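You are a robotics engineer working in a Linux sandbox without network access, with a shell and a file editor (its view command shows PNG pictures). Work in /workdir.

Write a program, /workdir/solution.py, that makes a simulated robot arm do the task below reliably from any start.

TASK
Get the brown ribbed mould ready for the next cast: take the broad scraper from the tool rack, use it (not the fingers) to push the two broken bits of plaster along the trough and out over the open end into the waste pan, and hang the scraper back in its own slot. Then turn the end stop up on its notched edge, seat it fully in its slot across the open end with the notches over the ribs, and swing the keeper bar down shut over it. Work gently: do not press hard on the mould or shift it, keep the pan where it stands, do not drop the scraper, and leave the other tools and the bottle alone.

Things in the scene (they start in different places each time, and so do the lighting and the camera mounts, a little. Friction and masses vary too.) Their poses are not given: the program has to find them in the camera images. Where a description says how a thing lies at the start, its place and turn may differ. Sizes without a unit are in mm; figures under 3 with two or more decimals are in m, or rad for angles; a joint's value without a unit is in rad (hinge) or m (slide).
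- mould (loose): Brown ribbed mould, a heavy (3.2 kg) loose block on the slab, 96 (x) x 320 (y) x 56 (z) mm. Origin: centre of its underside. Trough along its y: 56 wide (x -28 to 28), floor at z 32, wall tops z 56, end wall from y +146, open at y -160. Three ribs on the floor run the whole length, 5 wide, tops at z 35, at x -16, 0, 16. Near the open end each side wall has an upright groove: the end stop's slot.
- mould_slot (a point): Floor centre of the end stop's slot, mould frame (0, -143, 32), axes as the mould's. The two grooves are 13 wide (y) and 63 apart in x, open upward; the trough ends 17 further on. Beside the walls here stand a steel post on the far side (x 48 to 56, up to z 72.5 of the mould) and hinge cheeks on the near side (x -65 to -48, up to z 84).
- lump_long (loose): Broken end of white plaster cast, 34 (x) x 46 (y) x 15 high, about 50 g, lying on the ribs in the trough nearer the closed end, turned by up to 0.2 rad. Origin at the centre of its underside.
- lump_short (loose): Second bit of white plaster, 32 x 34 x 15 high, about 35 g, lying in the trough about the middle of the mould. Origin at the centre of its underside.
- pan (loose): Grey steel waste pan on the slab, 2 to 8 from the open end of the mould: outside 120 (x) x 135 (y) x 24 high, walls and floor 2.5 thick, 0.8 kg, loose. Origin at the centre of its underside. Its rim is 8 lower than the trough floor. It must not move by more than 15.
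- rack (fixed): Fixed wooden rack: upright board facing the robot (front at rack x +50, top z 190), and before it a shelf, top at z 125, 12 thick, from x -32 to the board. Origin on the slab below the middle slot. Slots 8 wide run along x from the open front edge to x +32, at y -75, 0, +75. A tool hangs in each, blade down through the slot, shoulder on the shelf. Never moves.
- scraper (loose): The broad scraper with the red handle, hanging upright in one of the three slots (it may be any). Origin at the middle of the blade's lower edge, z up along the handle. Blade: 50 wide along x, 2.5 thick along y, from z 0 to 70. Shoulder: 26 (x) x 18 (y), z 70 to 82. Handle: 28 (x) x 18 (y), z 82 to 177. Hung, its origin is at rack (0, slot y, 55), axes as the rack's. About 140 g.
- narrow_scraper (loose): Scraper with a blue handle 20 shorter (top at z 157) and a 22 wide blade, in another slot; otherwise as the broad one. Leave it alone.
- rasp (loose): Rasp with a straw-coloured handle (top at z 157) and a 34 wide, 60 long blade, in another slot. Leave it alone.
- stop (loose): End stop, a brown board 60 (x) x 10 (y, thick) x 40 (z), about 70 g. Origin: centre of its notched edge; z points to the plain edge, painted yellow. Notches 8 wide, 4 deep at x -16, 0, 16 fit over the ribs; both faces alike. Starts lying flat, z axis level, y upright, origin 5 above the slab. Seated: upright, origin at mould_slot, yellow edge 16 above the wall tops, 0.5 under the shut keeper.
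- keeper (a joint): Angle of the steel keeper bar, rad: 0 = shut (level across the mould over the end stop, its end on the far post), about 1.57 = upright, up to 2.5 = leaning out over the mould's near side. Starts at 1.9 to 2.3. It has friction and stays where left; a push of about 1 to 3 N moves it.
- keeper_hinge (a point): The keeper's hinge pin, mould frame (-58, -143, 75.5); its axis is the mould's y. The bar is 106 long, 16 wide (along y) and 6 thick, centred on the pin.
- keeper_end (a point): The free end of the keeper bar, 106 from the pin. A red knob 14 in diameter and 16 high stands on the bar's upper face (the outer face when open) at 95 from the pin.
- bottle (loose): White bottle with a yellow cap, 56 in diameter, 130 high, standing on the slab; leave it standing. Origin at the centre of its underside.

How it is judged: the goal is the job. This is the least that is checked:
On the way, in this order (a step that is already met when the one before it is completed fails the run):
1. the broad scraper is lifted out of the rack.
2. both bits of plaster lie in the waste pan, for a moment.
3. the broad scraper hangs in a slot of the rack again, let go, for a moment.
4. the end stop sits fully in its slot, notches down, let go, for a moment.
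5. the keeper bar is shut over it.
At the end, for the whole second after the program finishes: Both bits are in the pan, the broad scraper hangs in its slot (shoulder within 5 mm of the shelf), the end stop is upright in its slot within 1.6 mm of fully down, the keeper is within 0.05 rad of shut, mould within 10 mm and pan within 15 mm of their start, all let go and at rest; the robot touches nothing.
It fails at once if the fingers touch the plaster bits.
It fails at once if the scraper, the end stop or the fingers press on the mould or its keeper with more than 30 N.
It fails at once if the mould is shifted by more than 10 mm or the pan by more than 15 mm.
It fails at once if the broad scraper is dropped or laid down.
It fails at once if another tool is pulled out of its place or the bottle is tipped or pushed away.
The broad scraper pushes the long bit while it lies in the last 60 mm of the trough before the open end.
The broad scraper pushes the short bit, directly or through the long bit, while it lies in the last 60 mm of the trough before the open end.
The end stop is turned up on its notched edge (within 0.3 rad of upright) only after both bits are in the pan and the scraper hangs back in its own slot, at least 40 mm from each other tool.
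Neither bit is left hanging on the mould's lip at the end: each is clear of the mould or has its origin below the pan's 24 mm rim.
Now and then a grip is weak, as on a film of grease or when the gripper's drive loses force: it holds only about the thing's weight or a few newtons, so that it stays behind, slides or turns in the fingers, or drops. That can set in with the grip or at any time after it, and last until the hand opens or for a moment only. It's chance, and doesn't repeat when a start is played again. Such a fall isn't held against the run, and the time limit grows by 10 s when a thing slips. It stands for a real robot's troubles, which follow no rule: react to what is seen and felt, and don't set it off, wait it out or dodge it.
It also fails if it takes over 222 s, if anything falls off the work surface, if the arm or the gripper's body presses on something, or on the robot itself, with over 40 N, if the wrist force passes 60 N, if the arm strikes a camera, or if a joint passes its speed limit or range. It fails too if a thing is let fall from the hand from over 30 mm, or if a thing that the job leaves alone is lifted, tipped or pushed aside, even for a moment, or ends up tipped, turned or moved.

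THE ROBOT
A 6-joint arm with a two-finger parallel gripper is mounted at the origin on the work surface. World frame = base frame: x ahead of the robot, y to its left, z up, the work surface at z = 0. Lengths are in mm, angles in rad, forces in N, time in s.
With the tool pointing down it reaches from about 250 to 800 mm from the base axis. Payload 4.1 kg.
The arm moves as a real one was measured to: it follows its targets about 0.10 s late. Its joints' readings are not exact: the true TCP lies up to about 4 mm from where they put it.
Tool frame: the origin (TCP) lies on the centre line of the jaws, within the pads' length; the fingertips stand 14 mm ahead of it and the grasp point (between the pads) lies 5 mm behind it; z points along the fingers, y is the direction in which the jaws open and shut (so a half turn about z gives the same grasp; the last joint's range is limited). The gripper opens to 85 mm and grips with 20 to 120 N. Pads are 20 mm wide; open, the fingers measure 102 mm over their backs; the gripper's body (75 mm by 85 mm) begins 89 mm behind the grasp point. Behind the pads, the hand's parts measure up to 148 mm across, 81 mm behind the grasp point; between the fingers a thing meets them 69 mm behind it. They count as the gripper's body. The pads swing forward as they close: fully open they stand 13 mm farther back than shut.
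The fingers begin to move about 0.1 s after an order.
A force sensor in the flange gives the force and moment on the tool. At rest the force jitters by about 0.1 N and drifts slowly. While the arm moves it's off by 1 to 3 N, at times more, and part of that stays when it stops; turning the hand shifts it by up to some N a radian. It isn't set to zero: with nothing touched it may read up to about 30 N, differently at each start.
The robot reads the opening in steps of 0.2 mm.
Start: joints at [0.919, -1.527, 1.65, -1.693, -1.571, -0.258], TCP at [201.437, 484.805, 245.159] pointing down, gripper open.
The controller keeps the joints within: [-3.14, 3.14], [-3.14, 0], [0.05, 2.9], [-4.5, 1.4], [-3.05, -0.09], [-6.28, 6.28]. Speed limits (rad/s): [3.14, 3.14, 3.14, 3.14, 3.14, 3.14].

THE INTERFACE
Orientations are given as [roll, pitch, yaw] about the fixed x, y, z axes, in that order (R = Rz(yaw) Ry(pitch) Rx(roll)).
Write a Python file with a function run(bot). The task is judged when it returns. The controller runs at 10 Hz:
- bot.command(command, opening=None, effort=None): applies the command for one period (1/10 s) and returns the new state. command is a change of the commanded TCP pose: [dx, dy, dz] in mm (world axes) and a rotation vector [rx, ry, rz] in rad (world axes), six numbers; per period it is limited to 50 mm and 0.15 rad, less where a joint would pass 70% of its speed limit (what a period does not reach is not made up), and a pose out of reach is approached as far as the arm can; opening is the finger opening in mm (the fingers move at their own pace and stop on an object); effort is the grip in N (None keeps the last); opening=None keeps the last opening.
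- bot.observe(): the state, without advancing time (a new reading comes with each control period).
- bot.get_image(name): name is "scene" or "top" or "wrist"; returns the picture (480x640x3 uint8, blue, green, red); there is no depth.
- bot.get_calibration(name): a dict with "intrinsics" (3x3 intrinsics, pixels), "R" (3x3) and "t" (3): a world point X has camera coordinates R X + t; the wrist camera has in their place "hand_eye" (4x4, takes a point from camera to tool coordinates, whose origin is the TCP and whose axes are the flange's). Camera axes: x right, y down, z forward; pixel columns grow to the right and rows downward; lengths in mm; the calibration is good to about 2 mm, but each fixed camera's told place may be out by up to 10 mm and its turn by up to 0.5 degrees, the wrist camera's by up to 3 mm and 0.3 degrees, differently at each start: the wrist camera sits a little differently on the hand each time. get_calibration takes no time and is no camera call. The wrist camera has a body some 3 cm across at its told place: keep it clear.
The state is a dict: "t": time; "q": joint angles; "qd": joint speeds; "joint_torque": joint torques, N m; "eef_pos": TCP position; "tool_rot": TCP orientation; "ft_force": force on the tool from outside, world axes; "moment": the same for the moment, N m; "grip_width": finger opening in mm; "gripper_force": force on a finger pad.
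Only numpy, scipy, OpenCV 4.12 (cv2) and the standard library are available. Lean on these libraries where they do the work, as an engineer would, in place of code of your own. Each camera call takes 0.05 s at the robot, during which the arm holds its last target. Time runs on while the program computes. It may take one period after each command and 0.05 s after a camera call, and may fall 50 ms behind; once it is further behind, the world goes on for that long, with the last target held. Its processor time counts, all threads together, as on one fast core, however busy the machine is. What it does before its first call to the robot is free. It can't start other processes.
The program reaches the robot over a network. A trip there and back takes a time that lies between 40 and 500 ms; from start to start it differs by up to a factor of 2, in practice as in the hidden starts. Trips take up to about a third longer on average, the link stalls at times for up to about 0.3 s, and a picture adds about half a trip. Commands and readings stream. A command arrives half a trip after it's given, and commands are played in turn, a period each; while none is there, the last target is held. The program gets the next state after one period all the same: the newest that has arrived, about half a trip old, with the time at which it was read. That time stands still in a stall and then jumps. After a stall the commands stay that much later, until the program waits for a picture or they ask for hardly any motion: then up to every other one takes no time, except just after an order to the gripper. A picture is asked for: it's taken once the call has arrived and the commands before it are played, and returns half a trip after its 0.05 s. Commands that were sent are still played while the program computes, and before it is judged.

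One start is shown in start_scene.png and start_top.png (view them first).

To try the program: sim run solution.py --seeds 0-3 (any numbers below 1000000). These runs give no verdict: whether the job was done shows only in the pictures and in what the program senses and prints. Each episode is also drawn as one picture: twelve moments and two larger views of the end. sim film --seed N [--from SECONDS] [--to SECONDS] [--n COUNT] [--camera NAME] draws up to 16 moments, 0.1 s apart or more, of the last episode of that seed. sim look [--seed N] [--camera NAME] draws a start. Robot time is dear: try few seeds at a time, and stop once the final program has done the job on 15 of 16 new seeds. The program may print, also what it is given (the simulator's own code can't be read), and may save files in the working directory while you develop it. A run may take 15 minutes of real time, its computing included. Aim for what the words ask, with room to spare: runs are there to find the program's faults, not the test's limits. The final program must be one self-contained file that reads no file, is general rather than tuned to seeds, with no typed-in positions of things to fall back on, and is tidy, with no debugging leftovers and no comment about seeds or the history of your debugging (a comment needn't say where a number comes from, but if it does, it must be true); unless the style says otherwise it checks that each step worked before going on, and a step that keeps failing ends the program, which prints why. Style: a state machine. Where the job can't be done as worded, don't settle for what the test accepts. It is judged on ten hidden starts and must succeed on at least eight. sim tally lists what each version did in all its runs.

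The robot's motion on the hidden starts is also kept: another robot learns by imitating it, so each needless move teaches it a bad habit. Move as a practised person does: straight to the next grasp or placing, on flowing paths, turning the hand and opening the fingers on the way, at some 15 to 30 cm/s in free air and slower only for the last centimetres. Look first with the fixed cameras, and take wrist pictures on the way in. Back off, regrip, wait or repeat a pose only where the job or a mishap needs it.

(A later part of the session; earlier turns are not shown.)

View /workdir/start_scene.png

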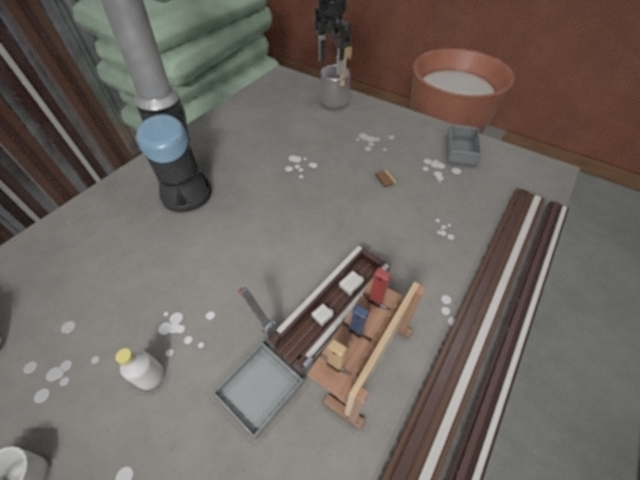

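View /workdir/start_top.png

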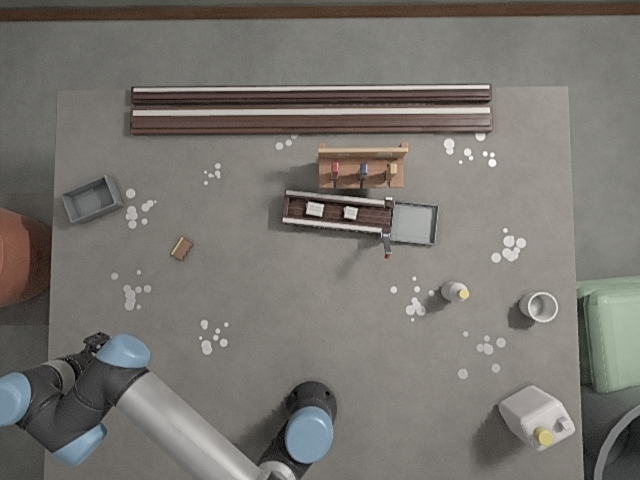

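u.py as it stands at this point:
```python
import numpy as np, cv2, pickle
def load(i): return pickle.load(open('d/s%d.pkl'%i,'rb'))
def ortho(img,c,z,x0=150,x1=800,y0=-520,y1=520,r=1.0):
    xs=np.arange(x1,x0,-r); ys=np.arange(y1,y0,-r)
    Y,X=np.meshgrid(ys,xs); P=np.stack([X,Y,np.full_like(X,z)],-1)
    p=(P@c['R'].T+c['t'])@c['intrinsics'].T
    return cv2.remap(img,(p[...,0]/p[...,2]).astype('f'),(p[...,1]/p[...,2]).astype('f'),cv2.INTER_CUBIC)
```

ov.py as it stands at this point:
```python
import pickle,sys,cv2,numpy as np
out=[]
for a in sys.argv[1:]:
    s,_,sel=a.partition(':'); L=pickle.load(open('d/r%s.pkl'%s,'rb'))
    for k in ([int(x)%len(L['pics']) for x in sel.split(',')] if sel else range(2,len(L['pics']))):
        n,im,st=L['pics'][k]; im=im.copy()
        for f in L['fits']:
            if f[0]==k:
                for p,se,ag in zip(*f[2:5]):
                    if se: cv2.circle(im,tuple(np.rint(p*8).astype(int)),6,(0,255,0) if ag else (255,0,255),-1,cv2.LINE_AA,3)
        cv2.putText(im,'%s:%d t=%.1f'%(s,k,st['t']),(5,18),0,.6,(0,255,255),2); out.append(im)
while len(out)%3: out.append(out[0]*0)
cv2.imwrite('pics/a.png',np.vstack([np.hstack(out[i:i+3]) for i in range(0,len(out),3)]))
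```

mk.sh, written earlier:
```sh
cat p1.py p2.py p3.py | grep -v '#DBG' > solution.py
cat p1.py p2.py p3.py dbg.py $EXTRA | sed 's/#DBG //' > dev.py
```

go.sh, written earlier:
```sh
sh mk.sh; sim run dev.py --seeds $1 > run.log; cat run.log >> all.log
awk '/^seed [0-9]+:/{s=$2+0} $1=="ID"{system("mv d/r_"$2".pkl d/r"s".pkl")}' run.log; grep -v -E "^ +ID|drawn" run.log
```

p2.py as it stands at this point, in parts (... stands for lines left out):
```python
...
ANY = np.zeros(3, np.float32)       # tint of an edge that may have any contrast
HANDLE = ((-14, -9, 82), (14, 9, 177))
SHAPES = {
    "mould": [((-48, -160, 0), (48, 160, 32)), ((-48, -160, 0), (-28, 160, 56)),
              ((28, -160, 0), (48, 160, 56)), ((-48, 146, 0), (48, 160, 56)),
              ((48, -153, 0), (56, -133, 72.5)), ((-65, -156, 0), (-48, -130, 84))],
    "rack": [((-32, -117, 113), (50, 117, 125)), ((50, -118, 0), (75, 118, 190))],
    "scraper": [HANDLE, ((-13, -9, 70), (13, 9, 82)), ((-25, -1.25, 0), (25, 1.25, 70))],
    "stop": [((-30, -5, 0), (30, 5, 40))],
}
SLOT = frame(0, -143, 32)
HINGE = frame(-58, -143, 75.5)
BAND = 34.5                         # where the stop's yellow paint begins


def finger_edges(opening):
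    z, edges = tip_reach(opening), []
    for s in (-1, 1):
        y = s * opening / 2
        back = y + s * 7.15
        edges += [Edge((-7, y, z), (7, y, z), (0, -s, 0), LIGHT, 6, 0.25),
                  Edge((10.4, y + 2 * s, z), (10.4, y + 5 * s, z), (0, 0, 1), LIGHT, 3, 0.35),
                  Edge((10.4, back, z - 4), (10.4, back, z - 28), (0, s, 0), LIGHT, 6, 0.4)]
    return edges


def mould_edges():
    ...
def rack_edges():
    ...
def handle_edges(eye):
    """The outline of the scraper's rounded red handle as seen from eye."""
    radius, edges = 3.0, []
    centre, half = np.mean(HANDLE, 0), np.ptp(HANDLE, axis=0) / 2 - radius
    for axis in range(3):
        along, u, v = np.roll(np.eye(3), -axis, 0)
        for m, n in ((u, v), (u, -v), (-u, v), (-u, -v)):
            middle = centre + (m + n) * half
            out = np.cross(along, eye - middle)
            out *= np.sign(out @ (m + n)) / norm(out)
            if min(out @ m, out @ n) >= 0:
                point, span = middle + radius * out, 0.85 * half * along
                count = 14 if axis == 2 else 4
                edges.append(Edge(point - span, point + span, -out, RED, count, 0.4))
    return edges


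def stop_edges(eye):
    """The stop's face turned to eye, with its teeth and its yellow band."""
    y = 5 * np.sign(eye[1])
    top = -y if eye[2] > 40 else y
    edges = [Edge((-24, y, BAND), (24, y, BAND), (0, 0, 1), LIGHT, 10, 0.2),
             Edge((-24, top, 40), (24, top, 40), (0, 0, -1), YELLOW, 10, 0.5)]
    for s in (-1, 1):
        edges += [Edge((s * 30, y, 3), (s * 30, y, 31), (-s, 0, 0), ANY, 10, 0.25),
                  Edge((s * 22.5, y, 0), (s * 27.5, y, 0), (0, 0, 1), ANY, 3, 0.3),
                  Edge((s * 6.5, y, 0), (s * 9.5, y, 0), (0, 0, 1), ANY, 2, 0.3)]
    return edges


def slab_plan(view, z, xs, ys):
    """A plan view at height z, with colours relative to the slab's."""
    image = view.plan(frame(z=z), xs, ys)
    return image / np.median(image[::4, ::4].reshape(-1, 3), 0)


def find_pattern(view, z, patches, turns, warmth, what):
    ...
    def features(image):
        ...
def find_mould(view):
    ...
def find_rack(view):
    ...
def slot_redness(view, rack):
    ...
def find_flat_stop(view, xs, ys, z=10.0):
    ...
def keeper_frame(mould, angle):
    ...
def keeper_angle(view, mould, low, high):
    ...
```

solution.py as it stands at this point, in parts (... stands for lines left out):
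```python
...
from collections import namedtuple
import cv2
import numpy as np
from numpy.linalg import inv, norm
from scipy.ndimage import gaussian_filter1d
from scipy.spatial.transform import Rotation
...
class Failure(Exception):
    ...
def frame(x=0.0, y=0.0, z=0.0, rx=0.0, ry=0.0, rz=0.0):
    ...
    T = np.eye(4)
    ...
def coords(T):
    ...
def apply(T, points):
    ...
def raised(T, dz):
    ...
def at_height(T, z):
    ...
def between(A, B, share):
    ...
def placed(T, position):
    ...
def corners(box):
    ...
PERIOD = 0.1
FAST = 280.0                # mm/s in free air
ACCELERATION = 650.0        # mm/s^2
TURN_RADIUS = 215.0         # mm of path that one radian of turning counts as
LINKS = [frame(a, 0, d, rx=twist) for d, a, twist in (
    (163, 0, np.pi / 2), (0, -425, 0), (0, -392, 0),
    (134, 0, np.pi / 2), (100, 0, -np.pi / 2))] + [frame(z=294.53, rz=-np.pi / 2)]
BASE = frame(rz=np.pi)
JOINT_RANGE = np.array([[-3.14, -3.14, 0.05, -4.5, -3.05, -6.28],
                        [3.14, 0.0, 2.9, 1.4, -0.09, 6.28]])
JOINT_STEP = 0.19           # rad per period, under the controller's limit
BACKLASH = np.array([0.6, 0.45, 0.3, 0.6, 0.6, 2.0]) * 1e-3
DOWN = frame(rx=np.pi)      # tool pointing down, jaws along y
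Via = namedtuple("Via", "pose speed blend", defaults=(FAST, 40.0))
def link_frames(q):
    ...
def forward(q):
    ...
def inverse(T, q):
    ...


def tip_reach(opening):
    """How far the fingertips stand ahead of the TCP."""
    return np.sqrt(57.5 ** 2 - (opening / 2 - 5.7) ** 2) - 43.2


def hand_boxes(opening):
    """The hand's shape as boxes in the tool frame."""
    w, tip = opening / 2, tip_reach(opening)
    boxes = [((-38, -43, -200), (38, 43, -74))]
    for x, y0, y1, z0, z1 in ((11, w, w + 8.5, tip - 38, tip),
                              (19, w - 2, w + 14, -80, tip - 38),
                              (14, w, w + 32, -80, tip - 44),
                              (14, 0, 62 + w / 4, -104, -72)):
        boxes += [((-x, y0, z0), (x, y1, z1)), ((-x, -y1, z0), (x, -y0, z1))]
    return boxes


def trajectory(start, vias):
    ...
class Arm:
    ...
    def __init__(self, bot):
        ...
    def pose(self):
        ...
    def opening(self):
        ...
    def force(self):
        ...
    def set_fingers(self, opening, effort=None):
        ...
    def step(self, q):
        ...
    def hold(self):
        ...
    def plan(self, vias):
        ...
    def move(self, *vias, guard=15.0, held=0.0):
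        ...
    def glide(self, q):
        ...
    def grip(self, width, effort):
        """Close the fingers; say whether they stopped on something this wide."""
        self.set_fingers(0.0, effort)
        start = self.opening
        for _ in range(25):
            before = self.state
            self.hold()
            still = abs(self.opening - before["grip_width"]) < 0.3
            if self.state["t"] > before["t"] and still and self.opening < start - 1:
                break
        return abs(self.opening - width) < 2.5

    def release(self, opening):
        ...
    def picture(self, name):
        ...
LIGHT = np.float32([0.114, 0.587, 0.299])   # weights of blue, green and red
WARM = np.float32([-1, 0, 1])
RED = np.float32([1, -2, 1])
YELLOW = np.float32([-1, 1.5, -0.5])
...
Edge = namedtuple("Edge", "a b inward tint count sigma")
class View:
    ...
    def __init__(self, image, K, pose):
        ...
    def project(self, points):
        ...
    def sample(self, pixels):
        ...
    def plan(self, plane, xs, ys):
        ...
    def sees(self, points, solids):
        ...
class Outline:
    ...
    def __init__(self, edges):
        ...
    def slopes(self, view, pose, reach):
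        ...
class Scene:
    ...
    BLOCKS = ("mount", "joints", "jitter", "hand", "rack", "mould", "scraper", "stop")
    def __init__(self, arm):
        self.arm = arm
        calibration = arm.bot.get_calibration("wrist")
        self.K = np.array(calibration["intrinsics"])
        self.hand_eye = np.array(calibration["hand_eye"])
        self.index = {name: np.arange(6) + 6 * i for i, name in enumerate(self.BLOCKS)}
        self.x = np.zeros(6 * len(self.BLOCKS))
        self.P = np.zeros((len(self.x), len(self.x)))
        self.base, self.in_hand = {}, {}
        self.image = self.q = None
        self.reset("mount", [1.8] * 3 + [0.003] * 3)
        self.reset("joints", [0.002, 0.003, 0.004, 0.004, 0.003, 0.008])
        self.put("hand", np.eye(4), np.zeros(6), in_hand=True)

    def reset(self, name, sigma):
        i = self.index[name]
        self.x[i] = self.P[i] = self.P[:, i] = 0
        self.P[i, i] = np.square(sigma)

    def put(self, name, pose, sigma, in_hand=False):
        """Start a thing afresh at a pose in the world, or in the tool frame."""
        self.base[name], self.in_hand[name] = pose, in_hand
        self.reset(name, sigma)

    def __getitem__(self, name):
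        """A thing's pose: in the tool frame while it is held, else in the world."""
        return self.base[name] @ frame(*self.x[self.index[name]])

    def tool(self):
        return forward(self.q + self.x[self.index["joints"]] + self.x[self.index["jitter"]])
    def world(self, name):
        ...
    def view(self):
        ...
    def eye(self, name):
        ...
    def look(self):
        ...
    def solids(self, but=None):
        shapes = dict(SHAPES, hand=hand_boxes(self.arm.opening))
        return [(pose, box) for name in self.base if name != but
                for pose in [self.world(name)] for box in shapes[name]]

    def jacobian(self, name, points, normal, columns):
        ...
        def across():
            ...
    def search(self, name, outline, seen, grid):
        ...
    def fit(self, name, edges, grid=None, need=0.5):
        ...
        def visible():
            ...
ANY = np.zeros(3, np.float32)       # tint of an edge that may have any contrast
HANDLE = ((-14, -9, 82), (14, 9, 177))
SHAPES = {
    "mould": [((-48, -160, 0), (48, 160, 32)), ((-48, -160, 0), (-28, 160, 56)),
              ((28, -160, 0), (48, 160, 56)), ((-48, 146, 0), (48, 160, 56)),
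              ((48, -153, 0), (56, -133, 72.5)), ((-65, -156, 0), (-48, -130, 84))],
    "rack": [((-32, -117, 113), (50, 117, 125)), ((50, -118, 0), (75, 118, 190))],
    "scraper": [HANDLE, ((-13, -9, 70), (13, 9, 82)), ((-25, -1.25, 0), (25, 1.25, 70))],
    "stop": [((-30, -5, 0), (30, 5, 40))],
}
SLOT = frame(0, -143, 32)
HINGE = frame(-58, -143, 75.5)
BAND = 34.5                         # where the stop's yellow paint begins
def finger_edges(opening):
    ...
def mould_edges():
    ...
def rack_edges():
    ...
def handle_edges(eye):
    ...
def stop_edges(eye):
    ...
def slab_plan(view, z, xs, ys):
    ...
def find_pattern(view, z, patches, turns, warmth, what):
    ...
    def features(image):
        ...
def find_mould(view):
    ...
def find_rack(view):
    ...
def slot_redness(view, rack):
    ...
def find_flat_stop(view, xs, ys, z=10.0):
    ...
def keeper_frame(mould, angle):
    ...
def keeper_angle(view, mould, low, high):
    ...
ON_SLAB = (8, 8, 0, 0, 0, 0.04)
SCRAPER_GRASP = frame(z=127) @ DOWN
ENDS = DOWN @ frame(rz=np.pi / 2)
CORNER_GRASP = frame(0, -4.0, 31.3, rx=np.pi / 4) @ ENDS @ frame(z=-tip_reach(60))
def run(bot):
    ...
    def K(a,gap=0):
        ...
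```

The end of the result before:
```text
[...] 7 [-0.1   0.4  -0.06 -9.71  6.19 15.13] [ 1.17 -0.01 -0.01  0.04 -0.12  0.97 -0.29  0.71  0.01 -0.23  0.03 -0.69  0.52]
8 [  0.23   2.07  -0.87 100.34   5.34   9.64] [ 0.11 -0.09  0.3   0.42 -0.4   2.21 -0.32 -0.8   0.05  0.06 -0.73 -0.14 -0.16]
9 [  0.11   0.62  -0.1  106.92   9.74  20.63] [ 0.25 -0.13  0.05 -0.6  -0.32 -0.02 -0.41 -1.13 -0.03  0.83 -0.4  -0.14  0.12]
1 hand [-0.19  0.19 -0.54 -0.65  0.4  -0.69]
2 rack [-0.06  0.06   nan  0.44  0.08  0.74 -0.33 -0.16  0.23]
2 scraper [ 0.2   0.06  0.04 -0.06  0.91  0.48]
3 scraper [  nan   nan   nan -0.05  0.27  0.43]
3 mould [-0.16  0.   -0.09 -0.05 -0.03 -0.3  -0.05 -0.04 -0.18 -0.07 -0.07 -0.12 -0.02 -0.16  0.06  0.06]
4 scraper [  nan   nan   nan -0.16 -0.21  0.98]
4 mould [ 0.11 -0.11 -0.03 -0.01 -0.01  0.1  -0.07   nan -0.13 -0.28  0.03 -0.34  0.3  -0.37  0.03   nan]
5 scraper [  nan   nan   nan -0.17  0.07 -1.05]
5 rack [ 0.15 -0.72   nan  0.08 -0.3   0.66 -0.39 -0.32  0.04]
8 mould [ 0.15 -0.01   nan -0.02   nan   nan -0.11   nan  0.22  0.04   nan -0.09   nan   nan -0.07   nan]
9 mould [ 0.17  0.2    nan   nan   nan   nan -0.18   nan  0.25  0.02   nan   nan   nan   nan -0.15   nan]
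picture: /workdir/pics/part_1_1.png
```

```bash
cd /workdir; cat > ed.py <<'E'
def sub(f,*pairs):
    s=open(f).read()
    for a,b in zip(pairs[::2],pairs[1::2]):
        assert s.count(a)==1,(f,a,s.count(a)); s=s.replace(a,b)
    open(f,'w').write(s)
def block(f,a,b,new):
    s=open(f).read(); i=s.index(a); j=s.index(b,i+1); open(f,'w').write(s[:i]+new+s[j:])
E
python3 - <<'E'
from ed import *
sub('p1.py','''def hand_boxes(opening):
    """The hand's shape as boxes in the tool frame."""''','''def finger_boxes(opening):
    """The fingers and their links as boxes in the tool frame."""''',
"boxes = [((-38, -43, -200), (38, 43, -74))]","boxes = []",
"(11, w, w + 8.5,","(11, w + 0.5, w + 8.5,","(19, w - 2, w + 14,","(19, w + 2, w + 15,","(14, w, w + 32,","(14, w + 2, w + 32,","(14, 0, 62","(14, 20, 62",
"hand=hand_boxes(","hand=finger_boxes(",
"self.base, self.in_hand = {}, {}","self.base, self.pivot, self.in_hand = {}, {}, {}",
'''in_hand=False):
        """Start a thing afresh at a pose in the world, or in the tool frame."""
        self.base[name], self.in_hand[name] = pose, in_hand
''','''in_hand=False, pivot=(0, 0, 0)):
        """Start a thing afresh at a pose in the world, or in the tool frame.

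        sigma is the doubt in shifts along its own axes and in turns about the pivot.
        """
        self.base[name], self.in_hand[name] = pose @ frame(*pivot), in_hand
        self.pivot[name] = inv(frame(*pivot))
''',"frame(*self.x[self.index[name]])\n","frame(*self.x[self.index[name]]) @ self.pivot[name]\n",
"    def __getitem__","    def forget(self, name):\n        self.base.pop(name, None)\n\n    def __getitem__",
"width) < 2.5","width) < 2 + width / 20")
sub('p2.py',"y = s * opening / 2\n        back = y + s * 7.15","y = s * (opening / 2 + 0.1)\n        back = y + s * 6.75",
"(10.4, y + 2 * s, z), (10.4,","(10.6, y + 2 * s, z), (10.6,","(10.4, back, z - 4), (10.4,","(10.6, back, z - 4), (10.6,",
'''                count = 14 if axis == 2 else 4
                edges.append(Edge(point - span, point + span, -out, RED, count, 0.4))''','''                count, sigma = (8, 0.7) if axis == 2 else (5, 0.4)
                edges.append(Edge(point - span, point + span, -out, RED, count, sigma))''',"BAND = 34.5 ","BAND = 35.0 ")
block('p2.py','def stop_edges','def slab_plan','''def stop_face_edges(eye):
    """The stop's face turned to eye, with its teeth and its yellow band."""
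    y = 5 * np.sign(eye[1])
    edges = [Edge((-24, y, BAND), (24, y, BAND), (0, 0, 1), LIGHT, 10, 0.25),
             Edge((-24, y, 40), (24, y, 40), (0, 0, -1), LIGHT, 10, 0.25)]
    for s in (-1, 1):
        edges += [Edge((s * 30, y, 3), (s * 30, y, 31), (-s, 0, 0), ANY, 10, 0.25),
                  Edge((s * 22.5, y, 0), (s * 27.5, y, 0), (0, 0, 1), ANY, 3, 0.6)]
    return edges


def stop_top_edges(eye):
    """The stop's yellow edge, and the sides of the end that is turned to eye."""
    x, edges = 30 * np.sign(eye[0]), []
    for s in (-1, 1):
        edges += [Edge((-27, s * 5, 40), (27, s * 5, 40), (0, -s, 0), LIGHT + YELLOW, 10, 0.35),
                  Edge((s * 30, -3, 40), (s * 30, 3, 40), (-s, 0, 0), LIGHT + YELLOW, 6, 0.35),
                  Edge((x, s * 5, 5), (x, s * 5, 30), (0, -s, 0), ANY, 3, 0.6)]
    return edges + [Edge((x, -3, 0), (x, 3, 0), (0, 0, 1), ANY, 4, 0.6)]


''')
E
cat > p3.py <<'E'
# ----------------------------------------------------------------- the job

# Grasps: the tool's pose in the thing's frame.
HANDLE_GRASP = frame(z=127) @ DOWN
ENDS_GRASP = (frame(0, -4.5, 13, rx=np.pi / 4) @ DOWN
              @ frame(z=-tip_reach(58), rz=np.pi / 2))
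FACES_GRASP = frame(z=30) @ DOWN @ frame(rz=np.pi)

ROUGHLY_PLACED = (8, 8, 0, 0, 0, 0.04)
HUNG = (1.5, 1.0, 0.3, 0.005, 0.005, 0.02)
BLADE_HEIGHT = 39.0         # 4 above the ribs
KEEPER_LEAN = 0.4           # the hand leans away from the rack as it shuts the keeper
TRIES = 4


def span(half, step):
    return np.arange(-half, half + step / 2, step)


def keeper_push(mould, angle, gap=0.0):
    """The tool pose in which the shut fingertips meet the knob at this keeper angle."""
    bar = keeper_frame(mould, angle)
    radius = np.interp(angle, (0, KEEPER_LEAN, 1.1, 2.0), (99, 95, 89, 90))
    tip = placed(mould @ frame(ry=-KEEPER_LEAN) @ FACES_GRASP, apply(bar, (radius, 0, 19)))
    profile = np.linspace([(-10.5, 0, -30), (-10.5, 0, 0), (10.5, 0, 0)],
                          [(-10.5, 0, 0), (10.5, 0, 0), (10.5, 0, -30)], 60).reshape(-1, 3)
    profile = apply(inv(bar) @ tip, profile)
    overlap = 19 - profile[abs(profile[:, 0] - 95) < 7, 2].min()
    return frame(*(overlap + gap) * bar[:3, 2]) @ tip @ frame(z=-tip_reach(0))


class Job:
    """The state machine: each state is a method that returns the next state."""

    def __init__(self, bot):
        self.arm = Arm(bot)
        self.scene = Scene(self.arm)
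        self.top_shift = np.eye(4)      # corrects the top camera's told place
        self.slot = None                # the hung scraper's pose in the rack's frame
        self.keeper = None              # the open keeper's angle
        self.stop_seen = None           # the lying stop's rough pose
        self.cleared = False            # both bits are in the pan

    def top_view(self):
        calibration, to_camera = self.arm.bot.get_calibration("top"), np.eye(4)
        to_camera[:3, :3], to_camera[:3, 3] = calibration["R"], calibration["t"]
        return View(self.arm.picture("top"), np.array(calibration["intrinsics"]),
                    self.top_shift @ inv(to_camera))

    def survey(self):
        scene, top = self.scene, self.top_view()
        mould, rack = find_mould(top), find_rack(top)
        redness = slot_redness(top, rack)
        self.slot = frame(0, max(redness, key=redness.get), 55)
        self.keeper = keeper_angle(top, mould, 1.6, 2.6)
        self.stop_seen = find_flat_stop(top, np.arange(150, 600, 2.0), span(600, 2.0))
        scene.look()
        scene.fit("hand", finger_edges(self.arm.opening))
        scene.put("rack", rack, ROUGHLY_PLACED)
        scene.put("mould", mould, ROUGHLY_PLACED)
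        return self.take_scraper

    def take_scraper(self):
        arm, scene = self.arm, self.scene
        rough = scene["rack"]
        above = rough @ self.slot @ frame(-12, 0, 210) @ DOWN
        arm.set_fingers(44)
        arm.move(Via(at_height(between(arm.pose, above, 0.5), 280), blend=200), Via(above))
        scene.look()
        assert scene.fit("rack", rack_edges(), {0: span(24, 1.5), 1: span(24, 1.5), 5: span(0.045, 0.015)})
        self.top_shift = frame(*(scene["rack"] - rough)[:3, 3])
        scene.put("mould", self.top_shift @ scene["mould"], ROUGHLY_PLACED)
        self.stop_seen = self.top_shift @ self.stop_seen
        scene.put("scraper", scene["rack"] @ self.slot, HUNG, pivot=(0, 0, 70))
        assert scene.fit("scraper", handle_edges(scene.eye("scraper")))
        G = placed(scene["rack"] @ DOWN, (scene["scraper"] @ HANDLE_GRASP)[:3, 3])
        assert arm.move(Via(raised(G, 66), 150, 15), Via(G, 130))
        assert arm.grip(18, 25)
        T = scene["mould"] @ frame(-8, 128, 132) @ HANDLE_GRASP
        assert arm.move(Via(raised(G, 80), 200, 30), Via(raised(G @ frame(-68), 80), FAST, 15), Via(T), held=12)
        def chk():
            scene.look()
            scene.put("scraper", inv(HANDLE_GRASP), (.3, .2, 15, .003, .15, .003), True, (0, 0, 132))
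            assert scene.fit("scraper", handle_edges(scene.eye("scraper")), {2: np.arange(-50, 6, 1.), 4: span(.4, .02)})
            d = (HANDLE_GRASP @ scene["scraper"])[:3, 3]; print('blade', d)
            assert norm(d) < 4.5
        chk()
        assert scene.fit("mould", mould_edges(), {0: span(15, 1.5), 1: span(15, 1.5), 5: span(.05, .01)})
        B = lambda y, z: scene["mould"] @ frame(0, y, z) @ HANDLE_GRASP
        assert arm.move(Via(B(134, 75), 200, 20), Via(B(134, 39), 60, 5), Via(B(-90, 39), 110), Via(B(-178, 39), 60, 6), Via(B(-178, 132), 200), guard=8, held=12)
        chk(); scene.fit("mould", mould_edges())
        assert arm.move(Via(raised(G @ frame(-68), 80), FAST, 30), Via(raised(G, 80)), held=12)
        chk(); scene.fit("rack", rack_edges())
        G = scene["rack"] @ self.slot @ HANDLE_GRASP
        assert arm.move(Via(raised(G, 12), 120, 4), Via(raised(G, 1.5), 30), guard=6); arm.release(44)
        scene.put("scraper", scene["rack"] @ self.slot, HUNG)
        return self.rest

    def rest(self):
        arm, sc = self.arm, self.scene
        G = arm.pose; S0 = self.stop_seen
        T = raised(S0 @ ENDS_GRASP, 25) @ frame(z=-30)
        arm.move(Via(raised(G, 90), 200, 25), Via(raised(G @ frame(-120), 90), FAST, 60), Via(raised(T, 120), FAST, 100)); arm.set_fingers(74); arm.move(Via(T))
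        sc.look(); c = apply(S0, (0, 0, 20)); g = span(70, 1.)
        sc.put('stop', find_flat_stop(sc.view(), c[0] + g, c[1] + g), (4, 0, 4, 0, .06, 0)); g = span(5, .5)
        assert sc.fit('stop', stop_face_edges(sc.eye('stop')), {0: g, 2: g, 4: span(.08, .02)})
        G = sc['stop'] @ ENDS_GRASP
        assert arm.move(Via(raised(G, 12), 120, 8), Via(G, 40), guard=6)
        assert arm.grip(59, 20); print(arm.opening)
        S = placed(sc['mould'], (c[0] - 10, c[1], 0)); T = S @ ENDS_GRASP
        assert arm.move(Via(raised(G, 20), 150, 15), Via(raised(T, 20), FAST, 15), Via(raised(T, 4), 60, 2), Via(raised(T, .5), 12), held=50); print(arm.opening)
        arm.release(74)
        sc.put('stop', S, (2, 4, 0, 0, 0, .05))
        L = raised(S @ FACES_GRASP, 45)
        arm.move(Via(raised(T @ frame(z=-30), 35), 200, 20), Via(L)); arm.set_fingers(30); [arm.hold() for _ in range(3)]
        sc.look(); assert sc.fit('stop', stop_top_edges(sc.eye('stop')), {0: span(5, .5), 1: span(9, .5), 5: span(.1, .025)})
        G = sc['stop'] @ FACES_GRASP
        assert arm.move(Via(raised(G, 28), 120, 8), Via(G, 80), guard=6)
        assert arm.grip(10, 20); print(arm.opening)
        B = lambda z, y=0, x=0: sc['mould'] @ SLOT @ frame(x, y, z) @ FACES_GRASP
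        assert arm.move(Via(raised(G, 90), FAST, 45), Via(B(60, 220, -45), FAST, 120), Via(B(50, 14)), held=6)
        sc.look(); sc.put('stop', inv(FACES_GRASP), (.4, .2, 8, .003, .15, .003), True, (0, 0, 28))
        assert sc.fit('mould', mould_edges()); assert sc.fit('stop', stop_top_edges(sc.eye('stop')), {2: np.arange(-20, 4, .5), 4: span(.4, .02)})
        d = (FACES_GRASP @ sc["stop"])[:3, 3]; print('stop in hand', d); assert norm(d) < 4
        #DBG if globals().get('MISS'):
        #DBG     arm.move(Via(B(26, 6), 60)); arm.move(Via(B(21, 6), 1.0), guard=38); return
        assert arm.move(Via(B(34), 120, 8), Via(B(26), 40, 1), Via(B(22), 8, 1), Via(B(4), 40, 1), Via(B(1.2), 10), guard=4); arm.release(24)
        sc.put('stop', sc['mould'] @ SLOT, (1, 1, 2, .03, .01, .02))
        arm.move(Via(raised(arm.pose, 50))); sc.look(); sc.fit('mould', mould_edges()); sc.fit('stop', stop_top_edges(sc.eye('stop')))
        K = lambda a, gap=0: keeper_push(sc['mould'], a, gap)
        th = self.keeper; arm.set_fingers(0, 20); T = K(th + .08, 10)
        assert arm.move(Via(placed(between(arm.pose, T, .4), apply(sc['mould'], (-30, -143, 215))), FAST, 50), Via(at_height(T, 215), FAST, 25), Via(T, 200, 12),
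                 *[Via(K(a), 60 if a > th - .2 else 130) for a in np.linspace(th, .15, 16)], Via(K(.04), 40), Via(K(.008), 8), guard=10)
        print(arm.move(Via(arm.pose @ frame(z=-50))))
        sc.look(); sc.fit('mould', mould_edges()); print(keeper_angle(sc.view(), sc['mould'], -.4, .6))


def run(bot):
    state = Job(bot).survey
    try:
        while state:
            state = state()
    except AssertionError:
        for _ in range(10): bot.command([0] * 6)
        for n in ("wrist", "top", "scene"): bot.get_image(n)
        raise
E
sh mk.sh; python3 -c "
from dev import *; from u import load
for i in (6,21,25,13,4,8):
  D=load(i); c=D['top_c']; E=np.eye(4); E[:3,:3]=c['R']; E[:3,3]=c['t']; top=View(D['top'].astype('f'),c['intrinsics'],inv(E))
  im=slab_plan(top,10,np.arange(330,570,2.),np.arange(250,500,2.)); w=cv2.GaussianBlur(im@WARM,(0,0),1); print(i,np.percentile(w,[50,90,98,99.9]),[(np.round(cv2.minAreaRect(np.argwhere(w>t))[1])*2,(w>t).sum()*4) for t in(.1,.13,.17)],(im@YELLOW).max())
"; sh go.sh 1; python3 ov.py 1:6,7,8,9,10,3
```

View /workdir/pics/a.png

```text
6 [0.   0.01 0.18 0.23] [(array([44., 62.]), np.int64(2528)), (array([38., 58.]), np.int64(2080)), (array([30., 50.]), np.int64(1320))] 0.09986508
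21 [-0.    0.01  0.21  0.25] [(array([62., 46.]), np.int64(2748)), (array([58., 40.]), np.int64(2328)), (array([54., 34.]), np.int64(1792))] 0.074576855
25 [-0.    0.    0.22  0.27] [(array([66., 46.]), np.int64(2868)), (array([62., 42.]), np.int64(2476)), (array([58., 38.]), np.int64(1996))] 0.097678185
13 [-0.    0.01  0.23  0.28] [(array([66., 48.]), np.int64(2996)), (array([62., 44.]), np.int64(2592)), (array([56., 38.]), np.int64(2108))] 0.09501034
4 [0.   0.01 0.25 0.31] [(array([50., 66.]), np.int64(3016)), (array([44., 62.]), np.int64(2632)), (array([40., 58.]), np.int64(2152))] 0.12482369
8 [-0.    0.01  0.29  0.34] [(array([50., 70.]), np.int64(3280)), (array([48., 66.]), np.int64(2940)), (array([44., 62.]), np.int64(2520))] 0.15297681
seed 1: ran (40.43 s, 0.19 s of it while the program computed)
  peaks (forces smoothed over 0.04 s; joint_speed as a share of its limit): {'wrist_N': 4.36, 'joint_speed': 0.57}
  printed:
    mould [  0.61 508.    60.     0.2 ]
    rack [   0.82  664.   -104.      0.  ]
    keeper red 36.08081 -0.06506348
    stop [[  5.91 411.23 388.96   0.61]]
      fit 0.6 hand 30/30 d [0. 0. 0. 0. 0. 0.] sd [0. 0. 0.] res 0.18 J 
      fit 3.8 rack 43/51 d [12.75 -6.56  0.    0.    0.   13.66] sd [1.54 1.7  0.  ] res 0.23 J 
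      fit 3.8 scraper 31/36 d [ 0.3  -0.11 -0.08 -2.18  5.19 23.91] sd [1.01 0.85 0.3 ] res 0.62 J 
      fit 7.6 scraper 24/36 d [-0.15  0.23  1.24 -0.62 17.33  0.7 ] sd [0.29 0.13 0.57] res 0.26 J 
    blade [-2.44  0.15  1.26]
      fit 7.6 mould 93/94 d [-4.07 -0.04  0.    0.    0.   -0.49] sd [1.35 0.84 0.  ] res 0.09 J [ 0.94 -0.58 -4.62  6.43  3.4   4.15]
      fit 13.2 scraper 21/36 d [-0.1   0.14  1.31 -1.84 18.06  0.03] sd [0.3  0.13 0.59] res 0.44 J 
    blade [-2.48 -0.1   1.33]
      fit 13.2 mould 78/78 d [-1.61 -1.12  0.    0.    0.   -3.84] sd [0.52 0.74 0.  ] res 0.08 J [ 1.88 -1.18 -2.38  7.52  0.63  7.77]
      fit 14.6 scraper 22/36 d [-0.08  0.19  1.22 -1.44 15.48  0.29] sd [0.29 0.13 0.59] res 0.31 J 
    blade [-2.13  0.    1.23]
      fit 14.6 rack 42/51 d [ 0.17 -0.12  0.    0.    0.    0.09] sd [0.47 0.85 0.  ] res 0.22 J 
    stop [[  2.65 418.1  376.8    0.63]]
      fit 20.2 stop 45/46 d [-0.18  0.   -1.35  0.    0.09  0.  ] sd [0.6  0.   0.74] res 0.15 J 
    58.166999999999994
    58.166999999999994
      fit 27.0 stop 34/42 d [-1.6  -1.84  0.    0.    0.   -2.5 ] sd [0.61 0.64 0.  ] res 0.28 J 
    8.694
      fit 31.0 mould 49/49 d [-1.59 -1.07  0.    0.    0.   -0.32] sd [0.38 0.64 0.  ] res 0.05 J [ 2.61 -0.51 -1.78  7.36 -0.29  8.19]
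      fit 31.0 stop 32/33 d [ -0.76   0.05   1.26   0.3  -39.58  -1.34] sd [0.2  0.09 0.43] res 0.17 J 
    stop in hand [0.34 0.06 1.29]
      fit 34.1 mould 49/49 d [-0.05 -0.02  0.    0.    0.   -0.59] sd [0.37 0.63 0.  ] res 0.11 J [ 2.74 -0.81 -1.61  6.76 -0.66  8.91]
      fit 34.1 stop 34/34 d [-0.22 -0.02  2.39  0.88 -3.21 -0.44] sd [0.6  0.73 0.82] res 0.28 J 
    True
      fit 39.1 mould 63/63 d [ 0.35 -0.01  0.    0.    0.    0.07] sd [0.33 0.57 0.  ] res 0.09 J [ 2.7  -1.26 -1.1   5.03 -0.28  8.49]
    keeper red 111.32141 30.69757
    0.026917589260470495
1 run
```

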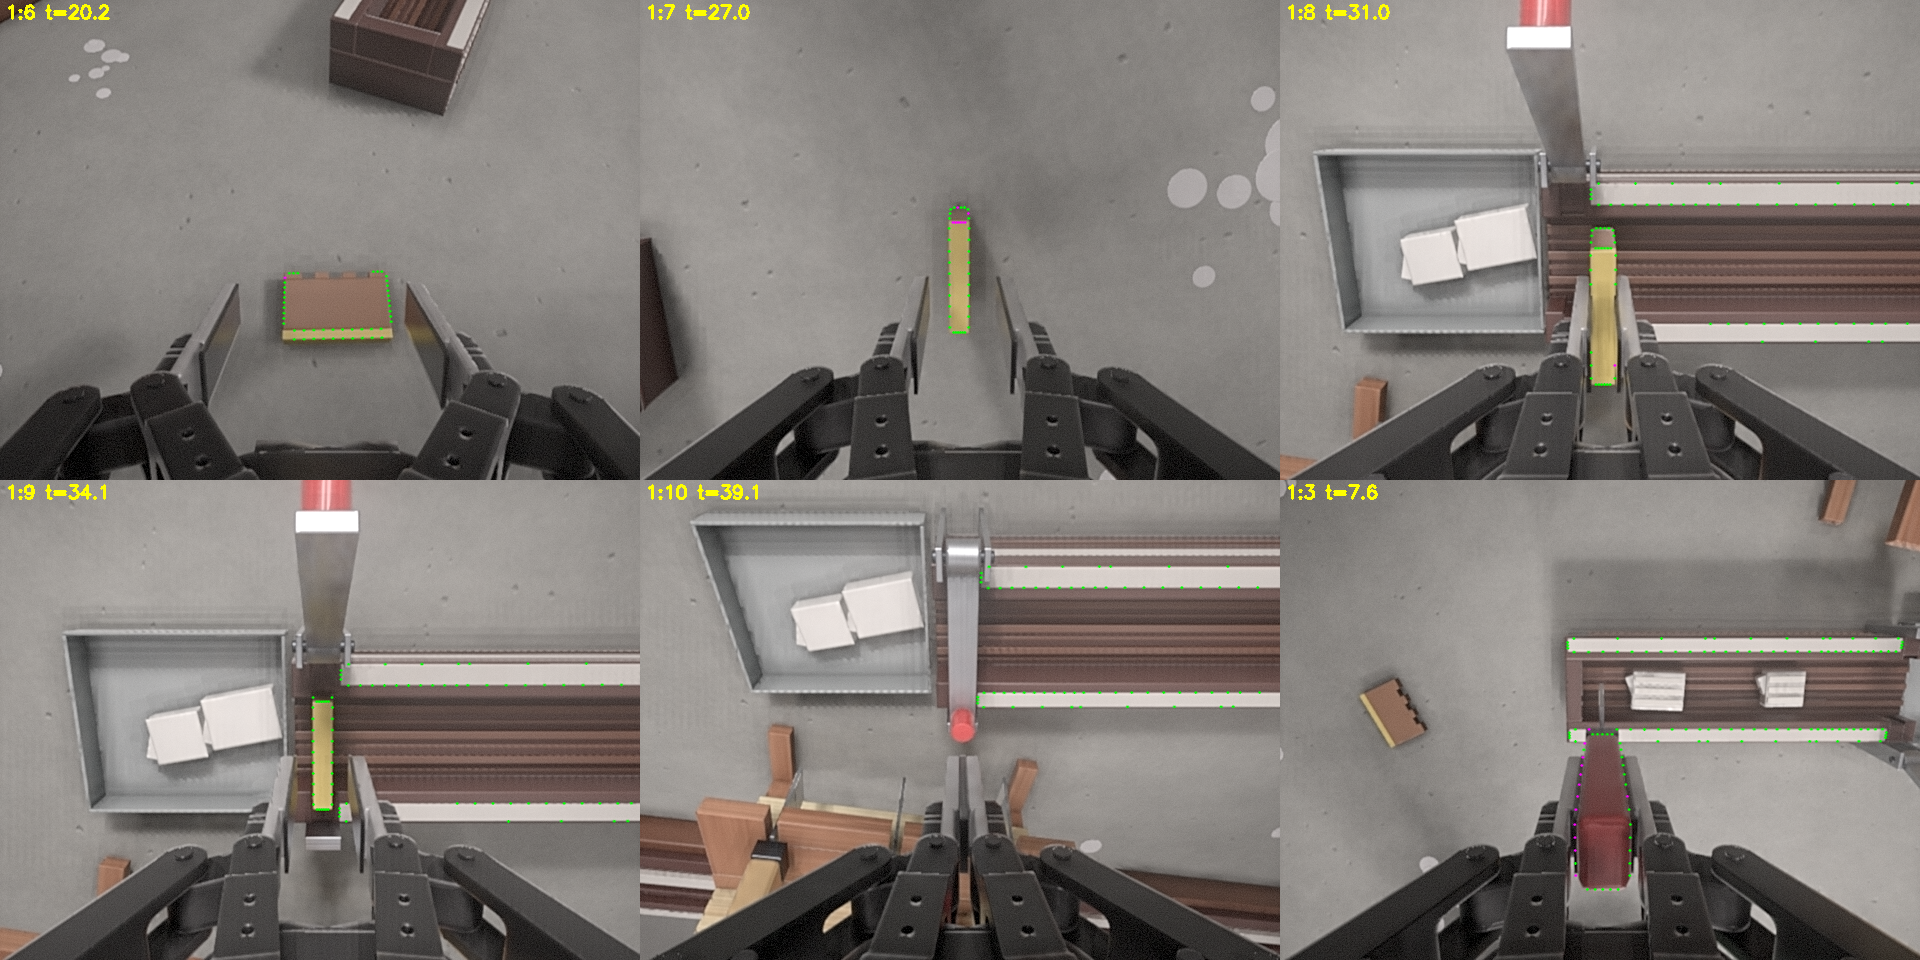

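```bash
cd /workdir; sed -i 's/warm > 0.17/warm > 0.125/' p2.py; for s in 2-6 10 13; do sh go.sh $s | grep -E "^seed|peaks|blade|in hand|fit .* stop|Error|assert|^ +[0-9.-]+$" | cut -c1-150; done; python3 ov.py 2:4,-2,-1 3:4,-2,-1 4:4,-2,-1 5:3,-1 6:3,-1 10:-1 13:-1
```

View /workdir/pics/a.png

```text
seed 2: ran (42.19 s, 0.21 s of it while the program computed)
  peaks (forces smoothed over 0.04 s; joint_speed as a share of its limit): {'wrist_N': 4.35, 'joint_speed': 0.59}
    blade [-2.46  0.03  2.38]
    blade [-2.5  -0.    2.59]
    blade [-2.04  0.01  2.44]
      fit 20.7 stop 45/46 d [-0.07  0.   -1.35  0.    0.56  0.  ] sd [0.59 0.   0.71] res 0.16 J 
    58.166999999999994
    58.166999999999994
      fit 27.5 stop 41/42 d [-0.52 -1.76  0.    0.    0.   -8.14] sd [0.65 0.56 0.  ] res 0.27 J 
    8.694
      fit 31.8 stop 33/33 d [-1.09 -0.03  1.13  0.6  21.84 -0.48] sd [0.23 0.1  0.48] res 0.23 J 
    stop in hand [-1.7  -0.01  1.14]
      fit 35.1 stop 34/34 d [-0.21  0.09  1.59 10.19 -1.72 -8.16] sd [0.6  0.75 0.83] res 0.35 J 
    0.042510584045908364
seed 3: ran (42.14 s, 0.2 s of it while the program computed)
  peaks (forces smoothed over 0.04 s; joint_speed as a share of its limit): {'wrist_N': 5.98, 'joint_speed': 0.57}
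    blade [-2.9   0.14  1.48]
    blade [-2.91  0.06  1.37]
    blade [-2.8   0.14  1.34]
      fit 21.4 stop 40/46 d [-0.44  0.   -1.42  0.    0.88  0.  ] sd [0.77 0.   0.51] res 0.17 J 
    58.166999999999994
    58.166999999999994
      fit 28.2 stop 42/42 d [-1.01 -2.7   0.    0.    0.   -2.54] sd [0.63 0.61 0.  ] res 0.15 J 
    8.694
      fit 32.6 stop 32/33 d [ 0.1   0.01 -0.67  0.26 -6.34 -0.64] sd [0.2  0.1  0.44] res 0.23 J 
    stop in hand [ 0.28  0.01 -0.67]
      fit 35.8 stop 34/34 d [-0.4   0.12  2.04  8.63 -4.06 -3.26] sd [0.6  0.74 0.81] res 0.28 J 
    0.035719890743148
seed 4: ran (25.51 s, 0.23 s of it while the program computed)
  peaks (forces smoothed over 0.04 s; joint_speed as a share of its limit): {'wrist_N': 5.29, 'joint_speed': 0.57}
    blade [-3.56  0.18  1.73]
    blade [-2.97  0.05  1.42]
    blade [-2.47  0.09  1.59]
      fit 20.6 stop 45/46 d [-0.86  0.   -1.43  0.    5.7   0.  ] sd [0.74 0.   0.63] res 0.13 J 
    58.166999999999994
        assert arm.move(Via(raised(G, 20), 150, 15), Via(raised(T, 20), FAST, 15), Via(raised(T, 4), 60, 2), Via(raised(T, .5), 12), held=50); print(a
    AssertionError
seed 5: ran (35.87 s, 0.22 s of it while the program computed)
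  peaks (forces smoothed over 0.04 s; joint_speed as a share of its limit): {'wrist_N': 5.5, 'joint_speed': 0.53}
    blade [-4.02  0.05 -0.61]
    blade [-3.33  0.03 -1.  ]
    blade [-3.54  0.07 -0.77]
      fit 21.6 stop 40/46 d [  0.47   0.    -1.94   0.   -11.15   0.  ] sd [0.72 0.   0.65] res 0.30 J 
    57.96
    57.96
      fit 28.4 stop 41/42 d [-1.2  -1.55  0.    0.    0.    0.98] sd [0.66 0.63 0.  ] res 0.23 J 
    8.694
      fit 32.7 stop 30/31 d [ -0.67  -0.11  -6.3   -0.05 -20.34  -0.  ] sd [0.2  0.1  0.46] res 0.14 J 
    stop in hand [-0.1  -0.12 -6.3 ]
        d = (FACES_GRASP @ sc["stop"])[:3, 3]; print('stop in hand', d); assert norm(d) < 4
    AssertionError
seed 6: ran (9.14 s, 0.16 s of it while the program computed)
  peaks (forces smoothed over 0.04 s; joint_speed as a share of its limit): {'wrist_N': 1.92, 'joint_speed': 0.22}
        assert arm.move(Via(raised(G, 80), 200, 30), Via(raised(G @ frame(-68), 80), FAST, 15), Via(T), held=12)
    AssertionError
seed 10: ran (41.11 s, 0.19 s of it while the program computed)
  peaks (forces smoothed over 0.04 s; joint_speed as a share of its limit): {'wrist_N': 5.36, 'joint_speed': 0.59}
    blade [-3.15  0.14  1.67]
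    blade [-3.01  0.09  1.47]
    blade [-2.63  0.13  1.49]
      fit 20.7 stop 46/46 d [-0.31  0.   -1.63  0.    3.31  0.  ] sd [0.67 0.   0.72] res 0.56 J 
    58.166999999999994
    58.166999999999994
      fit 27.5 stop 40/42 d [-1.65 -3.46  0.    0.    0.    0.66] sd [0.66 0.63 0.  ] res 0.35 J 
    8.694
      fit 31.6 stop 32/37 d [-0.58  0.11  1.8   0.15 11.6  -0.69] sd [0.21 0.1  0.45] res 0.17 J 
    stop in hand [-0.9   0.11  1.8 ]
      fit 34.8 stop 34/34 d [ -0.66   0.41   2.95  12.66  -6.61 -11.63] sd [0.6  0.76 0.82] res 0.34 J 
    0.04563365007679695
seed 13: ran (41.41 s, 0.19 s of it while the program computed)
  peaks (forces smoothed over 0.04 s; joint_speed as a share of its limit): {'wrist_N': 4.5, 'joint_speed': 0.5}
    blade [-4.08 -0.05  0.06]
    blade [-3.87 -0.05  0.13]
    blade [-3.62 -0.14 -0.07]
      fit 20.4 stop 44/46 d [-0.04  0.   -1.3   0.   -4.43  0.  ] sd [0.59 0.   0.82] res 0.24 J 
    57.96
    57.96
      fit 27.5 stop 42/42 d [-0.26 -2.29  0.    0.    0.   -3.81] sd [0.64 0.69 0.  ] res 0.15 J 
    8.487
      fit 31.6 stop 31/33 d [ -0.57  -0.11  -0.1   -0.51 -39.06  -0.23] sd [0.2  0.11 0.44] res 0.16 J 
    stop in hand [ 0.52 -0.12 -0.08]
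      fit 34.6 stop 34/34 d [-0.17 -0.29  2.14 -1.78 -2.6   3.03] sd [0.59 0.74 0.81] res 0.33 J 
    0.05446252754024704
```

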